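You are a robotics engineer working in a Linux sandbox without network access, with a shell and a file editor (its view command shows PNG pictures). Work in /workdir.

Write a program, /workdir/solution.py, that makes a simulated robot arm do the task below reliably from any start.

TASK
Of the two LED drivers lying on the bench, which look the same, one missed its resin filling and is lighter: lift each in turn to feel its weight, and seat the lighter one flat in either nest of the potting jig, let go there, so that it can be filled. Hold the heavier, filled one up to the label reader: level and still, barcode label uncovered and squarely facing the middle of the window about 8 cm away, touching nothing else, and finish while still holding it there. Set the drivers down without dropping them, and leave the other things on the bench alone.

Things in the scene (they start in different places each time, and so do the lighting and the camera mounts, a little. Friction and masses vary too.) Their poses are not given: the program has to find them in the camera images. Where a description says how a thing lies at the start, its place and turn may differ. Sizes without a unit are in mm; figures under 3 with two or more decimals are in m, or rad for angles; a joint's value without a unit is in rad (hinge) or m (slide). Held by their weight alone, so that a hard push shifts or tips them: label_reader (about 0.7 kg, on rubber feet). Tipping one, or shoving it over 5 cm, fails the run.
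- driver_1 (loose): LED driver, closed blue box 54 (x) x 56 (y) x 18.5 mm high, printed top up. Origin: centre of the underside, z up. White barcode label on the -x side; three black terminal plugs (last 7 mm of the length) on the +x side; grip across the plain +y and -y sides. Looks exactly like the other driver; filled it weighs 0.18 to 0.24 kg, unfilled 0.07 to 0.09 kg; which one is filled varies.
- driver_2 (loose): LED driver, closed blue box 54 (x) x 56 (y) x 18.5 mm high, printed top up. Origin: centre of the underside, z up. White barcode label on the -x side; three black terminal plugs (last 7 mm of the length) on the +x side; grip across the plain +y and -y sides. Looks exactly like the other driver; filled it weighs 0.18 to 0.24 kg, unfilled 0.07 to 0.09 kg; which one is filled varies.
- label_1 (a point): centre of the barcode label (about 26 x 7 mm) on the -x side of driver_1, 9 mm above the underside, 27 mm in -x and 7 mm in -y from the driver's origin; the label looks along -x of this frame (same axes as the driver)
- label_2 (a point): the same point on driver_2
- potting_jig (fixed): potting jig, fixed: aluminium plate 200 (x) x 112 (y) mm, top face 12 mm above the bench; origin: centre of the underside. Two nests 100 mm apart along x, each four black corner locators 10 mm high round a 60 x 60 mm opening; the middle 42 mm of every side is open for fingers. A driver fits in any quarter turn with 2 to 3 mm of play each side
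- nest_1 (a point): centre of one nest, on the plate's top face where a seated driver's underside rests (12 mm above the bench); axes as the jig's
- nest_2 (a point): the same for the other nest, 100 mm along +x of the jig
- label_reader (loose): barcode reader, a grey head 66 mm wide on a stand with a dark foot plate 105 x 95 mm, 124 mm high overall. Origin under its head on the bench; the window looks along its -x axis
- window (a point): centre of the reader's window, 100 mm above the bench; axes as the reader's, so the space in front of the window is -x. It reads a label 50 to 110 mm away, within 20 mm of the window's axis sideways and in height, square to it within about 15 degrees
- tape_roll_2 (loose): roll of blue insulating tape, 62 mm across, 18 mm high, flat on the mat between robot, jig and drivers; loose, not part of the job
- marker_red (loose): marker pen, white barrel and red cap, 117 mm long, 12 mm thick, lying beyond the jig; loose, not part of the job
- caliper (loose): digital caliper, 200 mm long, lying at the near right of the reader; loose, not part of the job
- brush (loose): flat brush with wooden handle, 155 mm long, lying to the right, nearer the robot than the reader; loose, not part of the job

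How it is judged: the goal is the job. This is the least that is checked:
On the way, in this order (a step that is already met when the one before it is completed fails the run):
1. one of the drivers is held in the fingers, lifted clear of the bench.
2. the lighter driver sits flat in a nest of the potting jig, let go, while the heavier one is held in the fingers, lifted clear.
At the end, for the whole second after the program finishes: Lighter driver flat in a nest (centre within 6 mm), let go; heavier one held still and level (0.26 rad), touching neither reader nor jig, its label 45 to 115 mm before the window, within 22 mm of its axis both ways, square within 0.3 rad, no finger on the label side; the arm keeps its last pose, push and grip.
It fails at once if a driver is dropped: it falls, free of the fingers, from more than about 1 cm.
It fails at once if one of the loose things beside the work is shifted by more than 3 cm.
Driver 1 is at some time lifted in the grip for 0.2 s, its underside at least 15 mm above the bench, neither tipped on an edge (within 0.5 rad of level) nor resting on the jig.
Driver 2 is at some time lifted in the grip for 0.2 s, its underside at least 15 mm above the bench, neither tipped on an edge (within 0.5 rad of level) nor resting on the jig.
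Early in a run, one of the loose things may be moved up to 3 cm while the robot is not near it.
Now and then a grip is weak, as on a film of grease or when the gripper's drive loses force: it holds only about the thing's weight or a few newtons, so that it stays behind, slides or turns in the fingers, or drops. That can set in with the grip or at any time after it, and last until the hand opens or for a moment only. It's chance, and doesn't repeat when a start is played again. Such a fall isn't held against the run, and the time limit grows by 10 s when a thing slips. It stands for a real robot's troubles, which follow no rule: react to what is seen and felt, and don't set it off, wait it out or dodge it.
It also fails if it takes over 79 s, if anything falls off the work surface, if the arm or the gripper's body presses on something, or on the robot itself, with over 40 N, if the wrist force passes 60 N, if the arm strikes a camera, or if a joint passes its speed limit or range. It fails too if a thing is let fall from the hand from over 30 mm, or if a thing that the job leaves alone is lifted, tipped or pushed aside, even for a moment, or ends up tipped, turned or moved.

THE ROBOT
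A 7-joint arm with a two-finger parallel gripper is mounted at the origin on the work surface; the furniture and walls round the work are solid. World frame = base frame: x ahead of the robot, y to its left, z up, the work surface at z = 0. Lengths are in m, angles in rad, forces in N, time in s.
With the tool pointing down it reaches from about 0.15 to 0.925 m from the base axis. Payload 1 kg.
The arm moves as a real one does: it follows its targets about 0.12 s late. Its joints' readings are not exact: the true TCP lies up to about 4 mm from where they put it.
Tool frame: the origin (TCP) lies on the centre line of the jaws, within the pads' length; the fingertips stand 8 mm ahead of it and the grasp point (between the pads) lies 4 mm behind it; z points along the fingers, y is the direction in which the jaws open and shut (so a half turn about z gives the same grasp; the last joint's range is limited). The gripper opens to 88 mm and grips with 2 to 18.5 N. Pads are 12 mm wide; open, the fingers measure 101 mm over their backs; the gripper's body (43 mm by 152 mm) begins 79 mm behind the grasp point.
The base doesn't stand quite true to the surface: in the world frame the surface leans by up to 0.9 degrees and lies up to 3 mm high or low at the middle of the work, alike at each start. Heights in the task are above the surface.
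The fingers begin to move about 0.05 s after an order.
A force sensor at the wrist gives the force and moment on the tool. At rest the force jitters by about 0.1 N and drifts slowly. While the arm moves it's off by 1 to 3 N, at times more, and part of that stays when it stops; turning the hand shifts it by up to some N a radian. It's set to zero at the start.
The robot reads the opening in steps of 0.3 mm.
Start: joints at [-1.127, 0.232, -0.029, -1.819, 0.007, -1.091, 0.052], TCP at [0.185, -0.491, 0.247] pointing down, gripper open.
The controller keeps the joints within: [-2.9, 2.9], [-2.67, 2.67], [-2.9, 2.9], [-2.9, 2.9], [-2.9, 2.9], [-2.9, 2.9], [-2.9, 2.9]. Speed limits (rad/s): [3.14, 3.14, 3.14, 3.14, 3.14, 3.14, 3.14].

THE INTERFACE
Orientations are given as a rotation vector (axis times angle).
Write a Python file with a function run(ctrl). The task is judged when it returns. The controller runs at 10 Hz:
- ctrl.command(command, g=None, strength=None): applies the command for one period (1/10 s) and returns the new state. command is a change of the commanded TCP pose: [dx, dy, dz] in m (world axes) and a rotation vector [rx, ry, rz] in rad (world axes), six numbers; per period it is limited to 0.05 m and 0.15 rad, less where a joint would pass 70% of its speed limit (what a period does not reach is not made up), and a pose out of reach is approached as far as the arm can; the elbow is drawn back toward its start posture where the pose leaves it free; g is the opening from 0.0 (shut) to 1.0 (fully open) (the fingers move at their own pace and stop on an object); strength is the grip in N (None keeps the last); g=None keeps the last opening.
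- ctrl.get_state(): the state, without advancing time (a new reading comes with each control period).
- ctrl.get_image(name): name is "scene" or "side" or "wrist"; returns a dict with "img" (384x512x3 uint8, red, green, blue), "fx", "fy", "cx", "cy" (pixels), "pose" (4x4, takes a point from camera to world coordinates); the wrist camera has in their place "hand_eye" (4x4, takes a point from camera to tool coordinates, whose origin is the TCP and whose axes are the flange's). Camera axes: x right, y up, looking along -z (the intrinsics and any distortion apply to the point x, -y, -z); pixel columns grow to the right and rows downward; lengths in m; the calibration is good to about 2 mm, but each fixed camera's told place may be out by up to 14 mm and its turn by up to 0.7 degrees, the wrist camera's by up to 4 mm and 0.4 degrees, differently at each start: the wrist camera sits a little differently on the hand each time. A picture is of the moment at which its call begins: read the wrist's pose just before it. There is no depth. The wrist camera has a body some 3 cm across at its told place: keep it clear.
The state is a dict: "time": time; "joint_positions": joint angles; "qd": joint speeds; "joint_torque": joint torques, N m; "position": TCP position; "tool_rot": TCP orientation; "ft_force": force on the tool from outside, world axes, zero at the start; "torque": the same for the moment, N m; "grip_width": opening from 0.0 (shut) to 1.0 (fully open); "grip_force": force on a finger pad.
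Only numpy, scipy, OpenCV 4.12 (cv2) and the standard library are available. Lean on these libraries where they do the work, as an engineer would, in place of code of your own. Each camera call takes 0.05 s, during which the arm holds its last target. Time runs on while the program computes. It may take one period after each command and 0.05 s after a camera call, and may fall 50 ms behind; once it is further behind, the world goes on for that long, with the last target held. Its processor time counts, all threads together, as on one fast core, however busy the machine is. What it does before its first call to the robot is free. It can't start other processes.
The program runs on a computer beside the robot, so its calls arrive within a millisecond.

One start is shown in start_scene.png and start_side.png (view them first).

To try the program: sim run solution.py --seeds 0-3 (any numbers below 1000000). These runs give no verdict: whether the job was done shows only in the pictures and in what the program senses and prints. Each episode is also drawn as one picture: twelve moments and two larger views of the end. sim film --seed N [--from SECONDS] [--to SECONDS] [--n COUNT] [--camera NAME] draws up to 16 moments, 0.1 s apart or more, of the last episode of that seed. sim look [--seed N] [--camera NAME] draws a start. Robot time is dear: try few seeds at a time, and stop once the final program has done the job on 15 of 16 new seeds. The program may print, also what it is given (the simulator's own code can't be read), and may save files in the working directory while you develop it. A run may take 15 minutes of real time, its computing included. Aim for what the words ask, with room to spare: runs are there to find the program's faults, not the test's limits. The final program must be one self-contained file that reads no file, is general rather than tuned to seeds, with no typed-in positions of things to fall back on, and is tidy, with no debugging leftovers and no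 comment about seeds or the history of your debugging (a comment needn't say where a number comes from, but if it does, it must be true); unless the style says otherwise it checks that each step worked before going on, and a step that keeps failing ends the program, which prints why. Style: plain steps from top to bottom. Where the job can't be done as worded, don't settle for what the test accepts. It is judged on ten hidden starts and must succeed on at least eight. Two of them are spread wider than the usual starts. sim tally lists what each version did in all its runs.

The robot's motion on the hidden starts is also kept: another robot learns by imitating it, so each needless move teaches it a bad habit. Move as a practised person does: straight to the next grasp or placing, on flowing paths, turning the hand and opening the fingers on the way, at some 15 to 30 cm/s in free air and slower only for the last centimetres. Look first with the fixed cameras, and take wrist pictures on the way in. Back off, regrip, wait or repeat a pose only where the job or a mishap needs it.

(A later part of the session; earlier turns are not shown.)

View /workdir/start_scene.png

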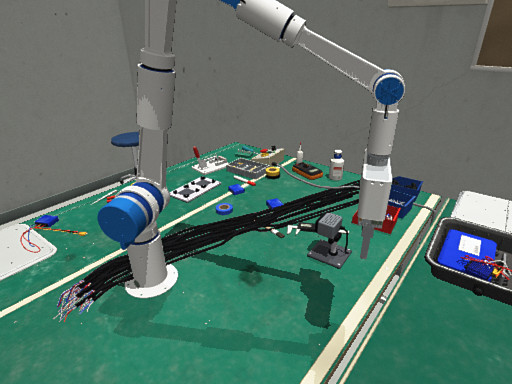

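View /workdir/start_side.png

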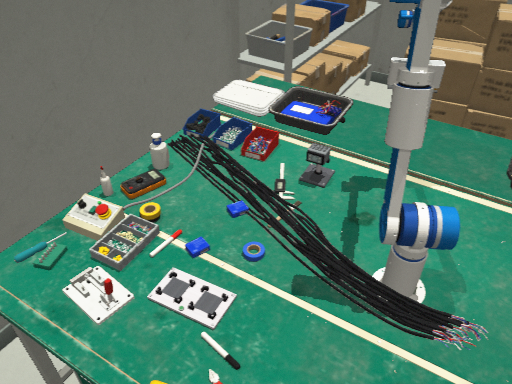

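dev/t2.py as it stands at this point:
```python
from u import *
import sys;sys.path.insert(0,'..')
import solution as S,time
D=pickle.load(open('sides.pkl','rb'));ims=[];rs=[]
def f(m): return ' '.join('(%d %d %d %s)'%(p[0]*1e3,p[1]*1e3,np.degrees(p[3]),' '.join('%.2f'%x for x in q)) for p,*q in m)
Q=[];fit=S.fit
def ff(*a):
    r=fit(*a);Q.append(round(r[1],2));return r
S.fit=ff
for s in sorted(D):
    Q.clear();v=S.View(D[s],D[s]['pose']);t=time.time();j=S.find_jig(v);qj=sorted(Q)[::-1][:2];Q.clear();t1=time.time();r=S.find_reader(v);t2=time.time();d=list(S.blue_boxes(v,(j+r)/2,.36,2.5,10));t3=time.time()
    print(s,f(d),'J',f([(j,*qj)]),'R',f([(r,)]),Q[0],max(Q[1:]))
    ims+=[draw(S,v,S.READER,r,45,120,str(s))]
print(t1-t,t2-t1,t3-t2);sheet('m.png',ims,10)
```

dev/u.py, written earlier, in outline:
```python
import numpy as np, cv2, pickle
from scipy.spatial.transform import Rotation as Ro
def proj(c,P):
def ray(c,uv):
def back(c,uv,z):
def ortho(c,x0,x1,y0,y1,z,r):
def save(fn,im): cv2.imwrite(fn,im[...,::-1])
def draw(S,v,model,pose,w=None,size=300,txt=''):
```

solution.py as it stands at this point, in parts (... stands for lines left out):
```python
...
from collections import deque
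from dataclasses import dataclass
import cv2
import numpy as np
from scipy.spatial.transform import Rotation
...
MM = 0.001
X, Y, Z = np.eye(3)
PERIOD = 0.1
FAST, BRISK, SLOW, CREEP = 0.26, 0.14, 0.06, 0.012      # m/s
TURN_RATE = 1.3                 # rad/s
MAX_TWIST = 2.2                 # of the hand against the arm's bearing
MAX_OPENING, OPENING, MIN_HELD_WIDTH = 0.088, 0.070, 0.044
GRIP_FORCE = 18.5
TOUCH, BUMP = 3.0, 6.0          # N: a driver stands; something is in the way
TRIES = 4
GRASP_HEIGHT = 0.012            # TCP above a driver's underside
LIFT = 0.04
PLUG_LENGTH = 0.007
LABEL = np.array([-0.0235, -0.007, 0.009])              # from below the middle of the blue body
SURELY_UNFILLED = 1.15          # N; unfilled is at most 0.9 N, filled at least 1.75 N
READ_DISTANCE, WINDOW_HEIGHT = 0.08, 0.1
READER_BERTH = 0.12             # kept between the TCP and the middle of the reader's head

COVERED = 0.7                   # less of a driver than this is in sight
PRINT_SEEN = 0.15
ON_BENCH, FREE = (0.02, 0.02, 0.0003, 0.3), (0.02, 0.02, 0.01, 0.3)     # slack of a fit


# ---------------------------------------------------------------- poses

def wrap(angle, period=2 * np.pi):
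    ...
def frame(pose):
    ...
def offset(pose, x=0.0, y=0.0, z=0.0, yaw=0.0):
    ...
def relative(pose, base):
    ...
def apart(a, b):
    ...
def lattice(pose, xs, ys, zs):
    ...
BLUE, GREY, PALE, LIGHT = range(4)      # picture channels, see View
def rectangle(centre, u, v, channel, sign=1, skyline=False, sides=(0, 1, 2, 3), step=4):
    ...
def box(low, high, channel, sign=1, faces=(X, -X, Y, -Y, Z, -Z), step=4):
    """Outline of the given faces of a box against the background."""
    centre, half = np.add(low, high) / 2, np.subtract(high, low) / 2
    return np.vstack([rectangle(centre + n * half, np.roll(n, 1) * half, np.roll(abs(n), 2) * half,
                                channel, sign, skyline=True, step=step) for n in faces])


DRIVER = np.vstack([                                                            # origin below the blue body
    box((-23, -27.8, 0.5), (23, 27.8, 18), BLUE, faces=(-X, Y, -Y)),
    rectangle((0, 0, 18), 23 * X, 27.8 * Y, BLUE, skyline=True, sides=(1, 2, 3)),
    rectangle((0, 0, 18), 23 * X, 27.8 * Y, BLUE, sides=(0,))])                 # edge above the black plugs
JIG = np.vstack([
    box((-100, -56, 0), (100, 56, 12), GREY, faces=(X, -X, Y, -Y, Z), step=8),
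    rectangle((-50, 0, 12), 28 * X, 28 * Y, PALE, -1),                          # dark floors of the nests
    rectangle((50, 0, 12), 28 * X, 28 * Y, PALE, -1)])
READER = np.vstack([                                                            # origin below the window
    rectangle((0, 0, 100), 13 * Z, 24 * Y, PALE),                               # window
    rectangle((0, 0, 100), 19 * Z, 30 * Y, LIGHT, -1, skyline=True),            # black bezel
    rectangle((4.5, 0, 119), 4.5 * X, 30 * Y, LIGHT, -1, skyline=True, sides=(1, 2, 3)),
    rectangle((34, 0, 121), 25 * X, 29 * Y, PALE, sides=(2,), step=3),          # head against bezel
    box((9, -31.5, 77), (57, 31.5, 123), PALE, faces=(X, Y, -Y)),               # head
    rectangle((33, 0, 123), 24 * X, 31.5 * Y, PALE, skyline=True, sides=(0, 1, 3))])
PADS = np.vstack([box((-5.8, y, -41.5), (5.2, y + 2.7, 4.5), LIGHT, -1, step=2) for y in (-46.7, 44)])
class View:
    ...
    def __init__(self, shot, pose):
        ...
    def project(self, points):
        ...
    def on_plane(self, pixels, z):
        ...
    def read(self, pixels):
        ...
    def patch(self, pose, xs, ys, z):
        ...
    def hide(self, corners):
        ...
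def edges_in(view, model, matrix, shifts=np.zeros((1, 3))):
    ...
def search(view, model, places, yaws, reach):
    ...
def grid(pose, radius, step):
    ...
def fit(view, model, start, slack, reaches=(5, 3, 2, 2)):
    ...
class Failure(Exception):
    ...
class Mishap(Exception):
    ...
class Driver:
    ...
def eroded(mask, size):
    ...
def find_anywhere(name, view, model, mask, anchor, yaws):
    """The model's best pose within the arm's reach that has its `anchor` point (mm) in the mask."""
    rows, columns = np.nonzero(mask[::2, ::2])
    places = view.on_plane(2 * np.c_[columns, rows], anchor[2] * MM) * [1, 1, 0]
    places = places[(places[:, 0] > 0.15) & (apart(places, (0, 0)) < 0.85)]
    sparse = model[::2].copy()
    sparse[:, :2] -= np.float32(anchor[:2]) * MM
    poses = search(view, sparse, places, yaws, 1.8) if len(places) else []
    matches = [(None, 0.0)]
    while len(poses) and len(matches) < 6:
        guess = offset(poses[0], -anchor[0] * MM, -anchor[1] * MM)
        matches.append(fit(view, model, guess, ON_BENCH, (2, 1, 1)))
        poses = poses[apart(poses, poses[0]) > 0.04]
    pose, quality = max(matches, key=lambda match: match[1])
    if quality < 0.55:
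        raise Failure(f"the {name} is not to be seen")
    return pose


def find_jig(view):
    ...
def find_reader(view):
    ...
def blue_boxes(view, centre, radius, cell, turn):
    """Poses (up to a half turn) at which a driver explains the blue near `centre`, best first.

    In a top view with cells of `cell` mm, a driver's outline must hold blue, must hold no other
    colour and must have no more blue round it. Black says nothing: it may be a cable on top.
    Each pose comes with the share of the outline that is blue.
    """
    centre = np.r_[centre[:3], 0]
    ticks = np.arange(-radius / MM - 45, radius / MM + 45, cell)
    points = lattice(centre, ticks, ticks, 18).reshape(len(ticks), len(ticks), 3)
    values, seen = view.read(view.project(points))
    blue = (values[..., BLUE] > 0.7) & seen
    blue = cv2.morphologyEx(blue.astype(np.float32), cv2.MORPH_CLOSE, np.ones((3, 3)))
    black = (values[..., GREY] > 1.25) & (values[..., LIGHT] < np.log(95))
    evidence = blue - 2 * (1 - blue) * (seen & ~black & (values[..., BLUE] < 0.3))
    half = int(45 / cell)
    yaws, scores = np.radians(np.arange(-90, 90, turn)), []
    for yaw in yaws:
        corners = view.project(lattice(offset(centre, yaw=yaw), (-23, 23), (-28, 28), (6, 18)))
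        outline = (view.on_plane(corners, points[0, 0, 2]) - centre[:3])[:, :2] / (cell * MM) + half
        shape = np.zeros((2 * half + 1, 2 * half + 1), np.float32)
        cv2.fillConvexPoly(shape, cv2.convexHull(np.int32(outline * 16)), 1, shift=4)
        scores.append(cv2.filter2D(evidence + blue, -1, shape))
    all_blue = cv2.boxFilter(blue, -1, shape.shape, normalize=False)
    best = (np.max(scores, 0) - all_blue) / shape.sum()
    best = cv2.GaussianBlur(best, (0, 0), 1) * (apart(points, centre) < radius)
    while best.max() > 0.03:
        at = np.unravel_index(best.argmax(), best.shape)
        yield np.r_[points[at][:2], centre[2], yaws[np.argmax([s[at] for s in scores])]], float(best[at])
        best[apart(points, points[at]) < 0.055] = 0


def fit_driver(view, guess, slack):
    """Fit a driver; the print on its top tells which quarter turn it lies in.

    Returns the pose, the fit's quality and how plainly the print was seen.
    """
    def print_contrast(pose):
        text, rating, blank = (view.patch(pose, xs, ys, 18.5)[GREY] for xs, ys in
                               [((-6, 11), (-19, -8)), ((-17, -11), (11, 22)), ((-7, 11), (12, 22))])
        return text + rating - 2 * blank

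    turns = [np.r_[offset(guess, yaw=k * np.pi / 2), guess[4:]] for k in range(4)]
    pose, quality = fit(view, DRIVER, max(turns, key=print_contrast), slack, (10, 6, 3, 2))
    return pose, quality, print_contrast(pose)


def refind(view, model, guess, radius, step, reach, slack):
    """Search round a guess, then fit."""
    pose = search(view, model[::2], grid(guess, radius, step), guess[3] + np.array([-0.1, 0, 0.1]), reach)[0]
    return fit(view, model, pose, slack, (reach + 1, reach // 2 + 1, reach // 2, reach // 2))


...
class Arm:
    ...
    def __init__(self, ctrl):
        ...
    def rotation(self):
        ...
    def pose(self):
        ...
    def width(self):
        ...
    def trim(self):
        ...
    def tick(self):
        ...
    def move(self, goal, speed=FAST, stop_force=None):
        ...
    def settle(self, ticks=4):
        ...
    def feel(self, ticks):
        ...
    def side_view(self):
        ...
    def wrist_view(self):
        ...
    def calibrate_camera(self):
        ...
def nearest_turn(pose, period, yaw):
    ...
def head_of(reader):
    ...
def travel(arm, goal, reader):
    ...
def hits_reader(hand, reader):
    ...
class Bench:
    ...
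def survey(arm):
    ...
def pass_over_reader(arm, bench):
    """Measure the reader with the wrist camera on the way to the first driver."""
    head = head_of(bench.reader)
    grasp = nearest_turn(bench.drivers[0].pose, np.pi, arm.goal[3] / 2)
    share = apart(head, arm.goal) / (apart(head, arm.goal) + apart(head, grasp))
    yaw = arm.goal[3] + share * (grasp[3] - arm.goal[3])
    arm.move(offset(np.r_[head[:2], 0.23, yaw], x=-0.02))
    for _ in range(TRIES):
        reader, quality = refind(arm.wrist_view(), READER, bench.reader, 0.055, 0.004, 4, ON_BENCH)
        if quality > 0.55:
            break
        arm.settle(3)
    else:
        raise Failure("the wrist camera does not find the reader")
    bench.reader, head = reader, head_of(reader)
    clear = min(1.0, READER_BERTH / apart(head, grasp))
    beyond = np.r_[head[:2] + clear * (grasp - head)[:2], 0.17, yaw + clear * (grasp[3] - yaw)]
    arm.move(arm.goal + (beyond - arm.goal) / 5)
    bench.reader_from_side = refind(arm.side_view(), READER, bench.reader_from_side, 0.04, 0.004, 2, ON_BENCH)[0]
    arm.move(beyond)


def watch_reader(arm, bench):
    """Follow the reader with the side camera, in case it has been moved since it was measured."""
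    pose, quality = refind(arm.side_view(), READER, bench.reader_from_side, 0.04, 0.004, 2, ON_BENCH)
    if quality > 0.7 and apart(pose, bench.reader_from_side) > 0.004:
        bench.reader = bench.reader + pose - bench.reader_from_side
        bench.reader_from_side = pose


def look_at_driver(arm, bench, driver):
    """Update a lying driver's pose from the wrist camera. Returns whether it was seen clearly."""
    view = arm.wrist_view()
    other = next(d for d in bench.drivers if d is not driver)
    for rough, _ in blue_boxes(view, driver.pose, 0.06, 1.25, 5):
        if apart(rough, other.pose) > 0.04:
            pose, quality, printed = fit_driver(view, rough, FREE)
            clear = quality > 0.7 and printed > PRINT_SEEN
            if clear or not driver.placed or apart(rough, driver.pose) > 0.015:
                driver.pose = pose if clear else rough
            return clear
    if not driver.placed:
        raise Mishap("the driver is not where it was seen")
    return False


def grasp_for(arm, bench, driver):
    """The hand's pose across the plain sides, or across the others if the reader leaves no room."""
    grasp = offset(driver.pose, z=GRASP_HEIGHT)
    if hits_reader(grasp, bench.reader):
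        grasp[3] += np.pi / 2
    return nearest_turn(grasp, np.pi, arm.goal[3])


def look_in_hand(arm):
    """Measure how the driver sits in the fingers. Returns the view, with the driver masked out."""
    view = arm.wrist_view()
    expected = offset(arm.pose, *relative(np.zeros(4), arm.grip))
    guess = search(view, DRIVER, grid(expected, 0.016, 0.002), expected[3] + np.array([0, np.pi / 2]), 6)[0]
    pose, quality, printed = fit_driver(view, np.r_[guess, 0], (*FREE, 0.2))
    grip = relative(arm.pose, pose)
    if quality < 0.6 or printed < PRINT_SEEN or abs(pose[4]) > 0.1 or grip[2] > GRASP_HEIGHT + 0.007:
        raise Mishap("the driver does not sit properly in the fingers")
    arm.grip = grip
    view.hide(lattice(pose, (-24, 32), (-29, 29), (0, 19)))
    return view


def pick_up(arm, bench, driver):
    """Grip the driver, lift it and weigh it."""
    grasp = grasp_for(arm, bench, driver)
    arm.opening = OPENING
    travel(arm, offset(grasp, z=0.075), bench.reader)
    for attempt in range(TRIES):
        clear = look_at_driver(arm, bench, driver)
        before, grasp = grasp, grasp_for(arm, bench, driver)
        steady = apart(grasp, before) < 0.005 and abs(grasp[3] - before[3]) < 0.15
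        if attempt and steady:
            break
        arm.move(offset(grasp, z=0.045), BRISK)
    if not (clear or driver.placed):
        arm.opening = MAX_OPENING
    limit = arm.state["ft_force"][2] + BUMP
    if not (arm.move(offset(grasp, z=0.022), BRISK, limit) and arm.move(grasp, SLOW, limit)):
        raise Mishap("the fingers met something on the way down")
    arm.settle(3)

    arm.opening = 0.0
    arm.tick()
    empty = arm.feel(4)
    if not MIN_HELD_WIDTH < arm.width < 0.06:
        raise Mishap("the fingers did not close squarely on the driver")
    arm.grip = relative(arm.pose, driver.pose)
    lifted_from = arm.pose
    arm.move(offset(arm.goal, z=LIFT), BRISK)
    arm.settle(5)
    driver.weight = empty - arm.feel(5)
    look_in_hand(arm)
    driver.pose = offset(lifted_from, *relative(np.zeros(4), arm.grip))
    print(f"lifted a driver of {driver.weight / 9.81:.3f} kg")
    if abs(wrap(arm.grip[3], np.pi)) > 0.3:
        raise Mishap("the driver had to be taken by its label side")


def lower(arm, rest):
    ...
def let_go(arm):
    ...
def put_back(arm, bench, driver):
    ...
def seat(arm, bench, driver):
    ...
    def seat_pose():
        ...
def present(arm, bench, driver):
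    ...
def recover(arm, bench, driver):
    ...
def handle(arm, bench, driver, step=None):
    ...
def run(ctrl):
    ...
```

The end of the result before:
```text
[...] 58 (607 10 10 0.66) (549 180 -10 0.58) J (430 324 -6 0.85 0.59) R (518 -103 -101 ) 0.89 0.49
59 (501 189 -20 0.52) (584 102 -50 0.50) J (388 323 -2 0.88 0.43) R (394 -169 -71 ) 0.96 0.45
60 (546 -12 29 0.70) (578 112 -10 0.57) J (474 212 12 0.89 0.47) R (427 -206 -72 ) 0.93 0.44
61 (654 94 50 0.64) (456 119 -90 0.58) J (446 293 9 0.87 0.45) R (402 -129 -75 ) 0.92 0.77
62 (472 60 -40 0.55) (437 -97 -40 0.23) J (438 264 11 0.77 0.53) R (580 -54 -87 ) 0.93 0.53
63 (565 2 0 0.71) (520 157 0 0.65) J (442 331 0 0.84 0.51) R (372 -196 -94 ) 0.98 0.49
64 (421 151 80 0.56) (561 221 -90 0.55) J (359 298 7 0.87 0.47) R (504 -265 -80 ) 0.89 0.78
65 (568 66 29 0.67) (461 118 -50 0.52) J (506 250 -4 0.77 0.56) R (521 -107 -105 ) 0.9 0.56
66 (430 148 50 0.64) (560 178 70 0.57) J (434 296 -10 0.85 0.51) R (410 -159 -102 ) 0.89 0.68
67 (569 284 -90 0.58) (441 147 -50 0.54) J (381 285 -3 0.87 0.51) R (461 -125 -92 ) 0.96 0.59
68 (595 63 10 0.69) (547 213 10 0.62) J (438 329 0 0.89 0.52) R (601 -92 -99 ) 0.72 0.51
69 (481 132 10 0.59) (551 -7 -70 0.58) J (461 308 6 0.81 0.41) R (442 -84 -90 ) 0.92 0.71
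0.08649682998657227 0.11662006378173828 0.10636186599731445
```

```bash
cd /workdir; python3 - <<'E'
s=open('solution.py').read()
s=s.replace("13 * Z, 24 * Y, PALE),        ","13 * Z, 24 * Y, PALE, step=2),")
s=s.replace("matches.append(fit(view, model, guess, ON_BENCH, (2, 1, 1)))","matches.append(refind(view, model, guess, 0.012, 0.002, 2, ON_BENCH))")
s=s.replace("guess[3] + np.array([-0.1, 0, 0.1]), reach)[0]","guess[3] + np.linspace(-0.2, 0.2, 5), 0.7 * reach)[0]")
s=s.replace("(reach + 1, reach // 2 + 1,","(reach, reach // 2 + 1,")
s=s.replace("(-28, 28), (6, 18)","(-28, 28), (2, 18)")
s=s.replace("""        yield np.r_[points[at][:2], centre[2], yaws[np.argmax([s[at] for s in scores])]], float(best[at])
""","""        yaw = yaws[np.argmax([score[at] for score in scores])]
        yield np.r_[points[at][:2], centre[2], yaw], blue[apart(points, points[at]) < 0.024].mean()
""").replace("COVERED = 0.7 ","COVERED = 0.9 ").replace("0.04, 0.004, 2, ON_BENCH","0.036, 0.003, 2, ON_BENCH")
open('solution.py','w').write(s)
E
cd dev; python3 t2.py | sed 's/J ([^)]*)//'
cat > tail.py <<'E'


_run = run
def run(ctrl):
    import pickle, time
    L=dict(states=[],shots=[],fits=[],ev=[])
    class C:
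        def get_state(s): return ctrl.get_state()
        def command(s,c,g=None,st=None):
            r=ctrl.command(c,g,st);L['states'].append(dict(r,cmd=c,g=g));return r
        def get_image(s,n):
            st=ctrl.get_state();r=ctrl.get_image(n);L['shots'].append((n,st,r));return r
    G=globals();now=lambda:L['states'][-1]['time'] if L['states'] else 0
    def f(p): return ' '.join('%.1f'%x for x in np.r_[p[:3]*1000,np.degrees(p[3:])])
    def hook(n,post):
        o=G[n]
        def w(*a,**k):
            r=o(*a,**k);post(a,r);return r
        G[n]=w
    def ev(t): L['ev'].append('%.1f %s'%(now(),t))
    def rec(v,m,r):
        if now(): L['fits'].append((len(L['shots'])-1,v.pose,v.hidden.copy(),m,r[0].copy(),'%.1f q%.2f'%(now(),r[1])));ev('  %s %s %s | '%(L['shots'][-1][0],m,f(r[0]))+' '.join('%.2f'%x for x in r[1:]))
    hook('refind',lambda a,r:rec(a[0],'JIG' if a[1] is JIG else 'READER',r))
    hook('fit_driver',lambda a,r:rec(a[0],'DRIVER',r))
    hook('look_in_hand',lambda a,r:ev('grip %s w %.1f F %.1f'%(f(a[0].grip),a[0].width*1e3,a[0].state['grip_force'])))
    hook('lower',lambda a,r:ev('lower %.1f'%(r*1e3)))
    hook('survey',lambda a,r:ev('cam %s survey '%f(a[0].camera_error)+' ; '.join(f(p) for p in [r.jig,r.reader]+[d.pose for d in r.drivers])))
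    for n in ('pick_up','put_back','seat','present','recover'): hook(n,lambda a,r,n=n:ev('END %s %s W %.2f'%(n,f(a[2].pose),a[2].weight)))
    try: _run(C())
    finally:
        k=int(L['shots'][1][2]['img'].sum())%1000000;print('LOG',k);pickle.dump(L,open('dev/logs/%d.pkl'%k,'wb'))
E
cat > go.sh <<'E'
cd /workdir; mkdir -p dev/logs; cat solution.py dev/tail.py $2 > dev/logged.py; sim run dev/logged.py --seeds $1 > dev/out.txt
awk '/^seed [0-9]+:/{s=$2+0} /LOG/{system("mv dev/logs/"$2".pkl dev/logs/s"s".pkl")}' dev/out.txt; grep -v -e LOG -e printed: dev/out.txt | sed 's/(forces smoothed.*limit)//'
E
cat > show.py <<'E'
from u import *
import sys;sys.path.insert(0,'..')
import solution as S
ims=[]
for s in sys.argv[1:]:
    L=pickle.load(open('logs/s%s.pkl'%s,'rb'));print('== seed',s);print('\n'.join(L['ev']))
    for i,T,h,m,p,t in L['fits']:
        v=S.View(L['shots'][i][2],T);v.hidden=h;ims.append(draw(S,v,getattr(S,m),p,None,250,s+' '+t))
sheet('m.png',ims[:56],8)
E
time bash go.sh 0-1; python3 show.py 0 1
```

View /workdir/dev/m.png

```text
0 (530 21 -40 0.97) (515 206 -20 0.98)  R (481 -248 -80 ) 0.84 0.7
1 (624 27 40 0.99) (566 127 -40 0.97)  R (549 -59 -91 ) 0.95 0.53
2 (646 23 20 0.99) (561 160 -10 0.98)  R (527 -99 -102 ) 0.82 0.65
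3 (428 26 -20 0.98) (618 129 10 0.99)  R (417 -85 -101 ) 0.91 0.69
4 (573 54 20 0.98) (448 74 29 0.98)  R (536 -48 -90 ) 0.91 0.78
5 (661 -50 80 0.95) (574 134 29 0.99)  R (545 -72 -88 ) 0.75 0.66
6 (664 28 -90 0.97) (469 180 -29 0.95)  R (507 -73 -104 ) 0.8 0.63
7 (439 188 50 0.98) (576 163 59 0.97)  R (548 -123 -74 ) 0.87 0.76
8 (486 7 -50 0.95) (556 162 -50 0.97)  R (511 -167 -94 ) 0.93 0.6
9 (561 -50 -20 0.94) (526 79 0 0.97)  R (570 -137 -95 ) 0.86 0.68
10 (577 -38 50 0.97) (465 84 20 0.95)  R (473 -162 -78 ) 0.96 0.49
11 (502 9 -80 0.97) (660 39 80 0.96)  R (473 -121 -101 ) 0.93 0.48
12 (579 -45 -70 0.98) (584 122 0 0.98)  R (418 -117 -83 ) 0.89 0.64
13 (492 190 59 0.98) (534 82 -50 0.99)  R (522 -143 -105 ) 0.96 0.68
14 (537 63 20 1.00) (417 5 59 0.90)  R (451 -110 -90 ) 0.98 0.69
15 (566 56 50 0.96) (401 183 -70 0.99)  R (469 -109 -94 ) 0.9 0.7
16 (631 134 20 0.99) (516 161 -59 0.99)  R (495 -119 -76 ) 0.92 0.72
17 (580 133 40 0.98) (460 103 70 0.98)  R (433 -161 -87 ) 0.92 0.65
18 (586 -26 59 0.97) (423 6 20 0.95)  R (443 -109 -87 ) 0.96 0.55
19 (629 -39 50 0.97) (554 135 59 0.97)  R (383 -266 -87 ) 0.9 0.79
20 (428 130 -90 0.98) (568 182 -59 0.96)  R (462 -151 -75 ) 0.97 0.55
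21 (607 9 50 0.98) (467 -28 50 0.74)  R (502 -157 -93 ) 0.9 0.57
22 (645 35 50 0.96) (497 135 20 0.96)  R (417 -229 -80 ) 0.85 0.72
23 (651 93 40 0.99) (528 150 40 0.99)  R (574 -124 -98 ) 0.87 0.59
24 (472 63 -10 0.99) (480 -86 -90 0.46)  R (499 -181 -100 ) 0.91 0.69
25 (537 -12 -20 0.97) (587 142 -40 0.93)  R (461 -94 -82 ) 0.92 0.46
26 (585 172 29 1.00) (448 52 -50 0.96)  R (524 -87 -99 ) 0.9 0.7
27 (597 -25 10 0.99) (505 99 50 0.99)  R (536 -150 -79 ) 0.98 0.55
28 (516 58 -20 0.99) (636 66 -40 0.99)  R (626 -90 -75 ) 0.9 0.68
29 (617 127 -10 0.98) (472 122 -50 0.98)  R (466 -214 -92 ) 0.86 0.57
30 (512 62 40 0.98) (570 167 -20 0.99)  R (443 -172 -102 ) 0.94 0.5
31 (488 6 50 0.98) (643 31 -80 0.97)  R (492 -151 -102 ) 0.88 0.69
32 (574 64 29 0.98) (456 146 40 0.97)  R (466 -40 -85 ) 0.86 0.76
33 (549 67 -40 0.97) (461 -75 20 0.60)  R (578 -120 -90 ) 0.8 0.65
34 (597 149 50 0.96) (575 7 -29 0.96)  R (357 -292 -91 ) 0.9 0.53
35 (597 111 70 0.98) (570 9 -70 0.97)  R (451 -89 -85 ) 0.9 0.68
36 (515 -41 -90 0.80) (618 58 -50 0.96)  R (467 -120 -95 ) 0.92 0.7
37 (449 84 -40 0.95) (566 214 -70 0.98)  R (406 -177 -96 ) 0.91 0.6
38 (517 2 -10 0.96) (480 162 -10 0.95)  R (408 -250 -94 ) 0.71 0.82
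39 (522 55 50 0.97) (420 78 -70 0.94)  R (591 -115 -78 ) 0.79 0.75
40 (459 80 0 0.98) (554 108 0 0.98)  R (377 -162 -97 ) 0.94 0.46
41 (464 64 -50 0.92) (554 177 -70 0.93)  R (415 -106 -84 ) 0.92 0.64
42 (457 52 0 0.94) (530 139 -40 0.97)  R (503 -88 -79 ) 0.91 0.55
43 (440 66 0 0.95) (532 79 -70 0.97)  R (460 -193 -98 ) 0.98 0.67
44 (444 60 -20 0.96) (637 30 -50 0.96)  R (458 -53 -96 ) 0.81 0.48
45 (613 63 -50 0.98) (548 196 -50 0.96)  R (420 -134 -103 ) 0.96 0.56
46 (635 -38 29 0.98) (590 131 40 0.96)  R (441 -274 -81 ) 0.91 0.69
47 (648 86 59 0.98) (596 -5 -80 0.97)  R (461 -284 -76 ) 0.9 0.51
48 (452 142 20 0.99) (654 12 -40 0.98)  R (434 -122 -72 ) 0.95 0.59
49 (423 38 70 0.97) (570 35 59 0.96)  R (471 -84 -71 ) 0.88 0.74
50 (597 85 59 0.98) (420 83 59 0.99)  R (465 -137 -93 ) 0.97 0.57
51 (570 -22 -90 0.97) (432 72 -90 0.98)  R (402 -193 -105 ) 0.93 0.65
52 (571 198 -90 0.98) (438 100 -70 0.96)  R (596 -68 -92 ) 0.91 0.47
53 (618 81 29 0.99) (538 159 50 0.97)  R (442 -241 -82 ) 0.89 0.64
54 (500 131 50 0.97) (505 -48 10 0.67)  R (478 -202 -101 ) 0.94 0.62
55 (577 76 29 0.98) (514 -33 -59 0.91)  R (434 -237 -72 ) 0.91 0.45
56 (579 121 50 0.98) (417 171 -90 0.98)  R (501 -136 -92 ) 0.97 0.49
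57 (573 33 -90 0.98) (505 170 -90 0.95)  R (434 -251 -80 ) 0.9 0.56
58 (609 10 10 0.98) (549 180 -10 0.99)  R (518 -103 -102 ) 0.92 0.56
59 (584 101 -40 0.96) (501 189 -20 0.98)  R (395 -170 -72 ) 0.96 0.63
60 (546 -15 40 0.98) (579 109 -10 0.99)  R (428 -207 -73 ) 0.94 0.67
61 (654 93 50 0.98) (457 118 -90 0.98)  R (403 -130 -76 ) 0.94 0.73
62 (472 59 -50 0.97) (437 -98 -50 0.33)  R (581 -55 -87 ) 0.95 0.51
63 (568 0 10 0.98) (520 157 0 0.99)  R (373 -197 -96 ) 0.99 0.5
64 (422 151 70 0.97) (562 219 -80 0.93)  R (505 -265 -81 ) 0.91 0.73
65 (571 66 29 0.98) (461 118 -50 0.98)  R (521 -108 -104 ) 0.91 0.59
66 (430 147 50 0.98) (562 177 59 0.97)  R (410 -161 -103 ) 0.91 0.69
67 (569 284 -90 0.97) (442 147 -50 0.98)  R (462 -126 -93 ) 0.97 0.64
68 (596 61 10 0.98) (548 211 0 0.98)  R (604 -96 -99 ) 0.85 0.51
69 (479 131 0 0.98) (552 -8 -70 0.97)  R (443 -85 -93 ) 0.95 0.75
0.11546087265014648 0.16588854789733887 0.1048729419708252
seed 0: ran (31.78 s, 0.43 s of it while the program computed)
  peaks : {'wrist_N': 8.01, 'joint_speed': 0.52}
    lifted a driver of 0.211 kg
    the driver slipped out of the fingers
    lifted a driver of 0.319 kg
    lifted a driver of 0.473 kg
    lifted a driver of 0.624 kg
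    done: the lighter driver is in its nest, the heavier one is before the reader
seed 1: ran (26.66 s, 0.31 s of it while the program computed)
  peaks : {'wrist_N': 12.81, 'joint_speed': 0.41}
    lifted a driver of 0.101 kg
    lifted a driver of 0.858 kg
    the driver does not sit properly in the fingers
    lifted a driver of 0.799 kg
    done: the lighter driver is in its nest, the heavier one is before the reader
seed 0 drawn, picture: /workdir/pics/film_5_0.png
seed 1 drawn, picture: /workdir/pics/film_5_1.png
2 run
== seed 0
0.0 cam -1.5 0.9 -0.4 survey 350.8 312.3 -0.0 -10.7 ; 481.3 -248.7 -0.0 -80.5 ; 531.0 21.8 -0.0 -40.0 ; 516.0 206.8 -0.0 -20.0
1.9   wrist READER 504.3 -281.3 0.0 -83.3 | 0.70
2.1   side READER 481.3 -248.8 -0.0 -80.3 | 0.83
3.3   wrist DRIVER 555.4 -0.7 2.2 -36.0 | 0.98 0.92
3.7   wrist DRIVER 554.8 -0.1 2.1 -35.9 | 0.98 0.66
6.4   wrist DRIVER 555.0 0.0 40.7 -36.0 3.2 | 0.97 0.62
6.4 grip 0.4 -0.5 14.3 0.0 w 55.5 F 18.5
6.4 END pick_up 554.3 0.0 0.1 -36.0 W 2.07
7.6 lower -0.1
8.2 END put_back 554.3 0.0 0.1 -36.0 W 2.07
9.0   wrist DRIVER 538.8 192.0 1.3 -26.0 | 0.84 0.76
9.3   wrist DRIVER 537.8 192.8 2.3 -25.9 | 0.98 0.65
12.2 END recover 536.7 194.7 0.0 -20.0 W 0.00
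12.6   wrist DRIVER 538.1 193.4 3.8 -25.8 | 0.98 0.71
12.8   wrist DRIVER 538.0 193.1 3.0 -25.6 | 0.98 0.71
15.6   wrist DRIVER 537.0 193.6 38.3 -25.3 4.7 | 0.91 0.66
15.6 grip 1.5 -0.5 17.1 -0.3 w 55.5 F 18.5
15.6 END pick_up 537.0 193.5 -1.6 -25.3 W 3.13
16.5 lower 2.0
17.1 END put_back 537.0 193.5 -1.6 -25.3 W 3.13
17.1   side READER 483.9 -264.8 -0.0 -81.1 | 0.89
17.9   wrist DRIVER 553.9 0.5 -0.3 -35.9 | 0.98 0.69
18.1   wrist DRIVER 555.1 0.1 1.4 -35.4 | 0.96 0.68
20.9   wrist DRIVER 555.3 0.3 40.0 -36.0 3.0 | 0.97 0.63
20.9 grip 0.5 -0.5 13.9 0.6 w 55.5 F 18.5
20.9 END pick_up 555.3 0.3 0.0 -36.0 W 4.64
22.2   wrist DRIVER 428.8 242.4 49.9 -15.7 3.2 | 0.97 0.62
22.2 grip 0.7 -0.6 14.2 0.5 w 55.5 F 18.5
22.2   wrist JIG 364.1 302.3 1.1 -11.7 | 0.79
22.9   wrist DRIVER 408.2 293.1 33.5 -11.6 3.5 | 0.97 0.62
22.9 grip 0.9 -0.4 14.5 0.6 w 55.5 F 18.5
22.9   wrist JIG 363.7 301.9 0.6 -11.5 | 0.87
23.7 lower 1.0
24.3   wrist DRIVER 411.1 292.2 14.9 -11.1 | 0.77 0.62
24.3 END seat 411.1 292.2 14.9 -11.1 W 4.64
24.3   side READER 483.8 -264.8 -0.0 -81.3 | 0.90
25.0   wrist DRIVER 537.4 193.7 0.7 -25.5 | 0.86 0.85
25.3   wrist DRIVER 538.6 193.7 2.0 -25.4 | 0.96 0.67
28.0   wrist DRIVER 538.5 193.8 40.1 -25.4 3.2 | 0.94 0.65
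28.0 grip 0.5 -0.4 14.2 0.1 w 55.5 F 18.5
28.0 END pick_up 538.5 193.7 0.3 -25.4 W 6.12
28.0   side READER 483.8 -264.9 -0.0 -80.4 | 0.91
30.4   wrist DRIVER 489.0 -195.9 92.3 95.7 3.1 | 0.94 0.66
30.4 grip 0.4 -0.6 14.1 0.2 w 55.5 F 18.5
30.4 END present 538.5 193.7 0.3 -25.4 W 6.12
== seed 1
0.0 cam -0.9 -3.1 0.1 survey 398.2 240.0 -0.0 11.0 ; 561.3 -89.0 -0.0 -91.6 ; 637.3 0.5 -0.0 40.0 ; 579.8 103.0 -0.0 -40.0
2.4   wrist READER 574.0 -90.0 0.1 -93.8 | 0.83
2.6   side READER 583.7 -99.4 -0.0 -91.6 | 0.92
3.4   wrist DRIVER 650.4 2.1 0.6 223.3 | 0.96 0.98
3.7   wrist DRIVER 650.2 1.8 -0.9 223.4 | 0.95 0.74
6.4   wrist DRIVER 650.6 2.1 39.0 223.2 -1.8 | 0.86 0.80
6.4 grip 0.6 0.5 13.0 -179.8 w 55.5 F 18.5
6.4 END pick_up 650.5 2.2 -1.4 223.2 W 0.99
6.4   side READER 583.8 -99.4 -0.0 -91.4 | 0.92
7.7   wrist DRIVER 495.2 195.9 49.0 198.3 -1.1 | 0.88 0.82
7.7 grip 0.7 0.4 13.0 -179.9 w 55.5 F 18.5
7.7   wrist JIG 403.5 248.3 -0.2 9.6 | 0.74
8.4   wrist DRIVER 455.1 255.8 32.7 189.6 -1.6 | 0.84 0.68
8.4 grip 0.6 0.4 13.1 -179.8 w 55.5 F 18.5
8.4   wrist JIG 402.3 253.7 0.7 10.0 | 0.45
8.9   wrist DRIVER 456.4 256.3 32.1 189.6 -1.5 | 0.84 0.68
8.9 grip 0.6 0.4 13.1 -179.8 w 55.5 F 18.5
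8.9   wrist JIG 403.0 247.8 -0.2 9.8 | 0.66
9.8 lower 1.2
10.4   wrist DRIVER 456.3 256.4 12.8 190.1 | 0.80 0.59
10.4 END seat 456.3 256.4 12.8 190.1 W 0.99
10.4   side READER 583.9 -99.6 -0.0 -91.2 | 0.55
11.3   wrist DRIVER 590.0 108.9 0.0 -35.1 | 0.86 0.85
11.5   wrist DRIVER 591.1 108.7 1.1 -35.2 | 1.00 0.84
14.3   wrist DRIVER 591.1 109.1 39.4 -35.4 3.3 | 0.97 0.78
14.3 grip 0.8 -0.4 14.2 0.1 w 55.5 F 18.5
14.3 END pick_up 591.1 109.0 -0.6 -35.4 W 8.41
14.3   side READER 583.7 -99.4 -0.0 -91.3 | 0.91
16.7   wrist DRIVER 573.1 11.6 86.9 86.3 7.4 | 0.97 0.90
19.2 lower 4.3
19.8 END put_back 591.1 109.0 -0.6 -35.4 W 8.41
19.8 END recover 591.1 109.0 -0.6 -35.4 W 8.41
19.9   wrist DRIVER 594.2 107.6 0.4 -35.1 | 0.98 0.80
20.2   wrist DRIVER 594.3 107.8 1.2 -35.0 | 0.98 0.79
22.9   wrist DRIVER 594.1 108.6 39.4 -35.2 3.6 | 0.97 0.76
22.9 grip 1.5 -0.4 14.6 0.3 w 55.5 F 18.5
22.9 END pick_up 593.7 108.4 -0.8 -35.3 W 7.84
22.9   side READER 583.8 -99.5 -0.0 -91.5 | 0.92
25.3   wrist DRIVER 573.1 12.6 91.1 86.2 3.8 | 0.97 0.87
25.3 grip 1.6 -0.4 14.8 0.2 w 55.5 F 18.5
25.3 END present 593.7 108.4 -0.8 -35.3 W 7.84

real	0m43.994s
user	0m0.037s
sys	0m0.025s
```

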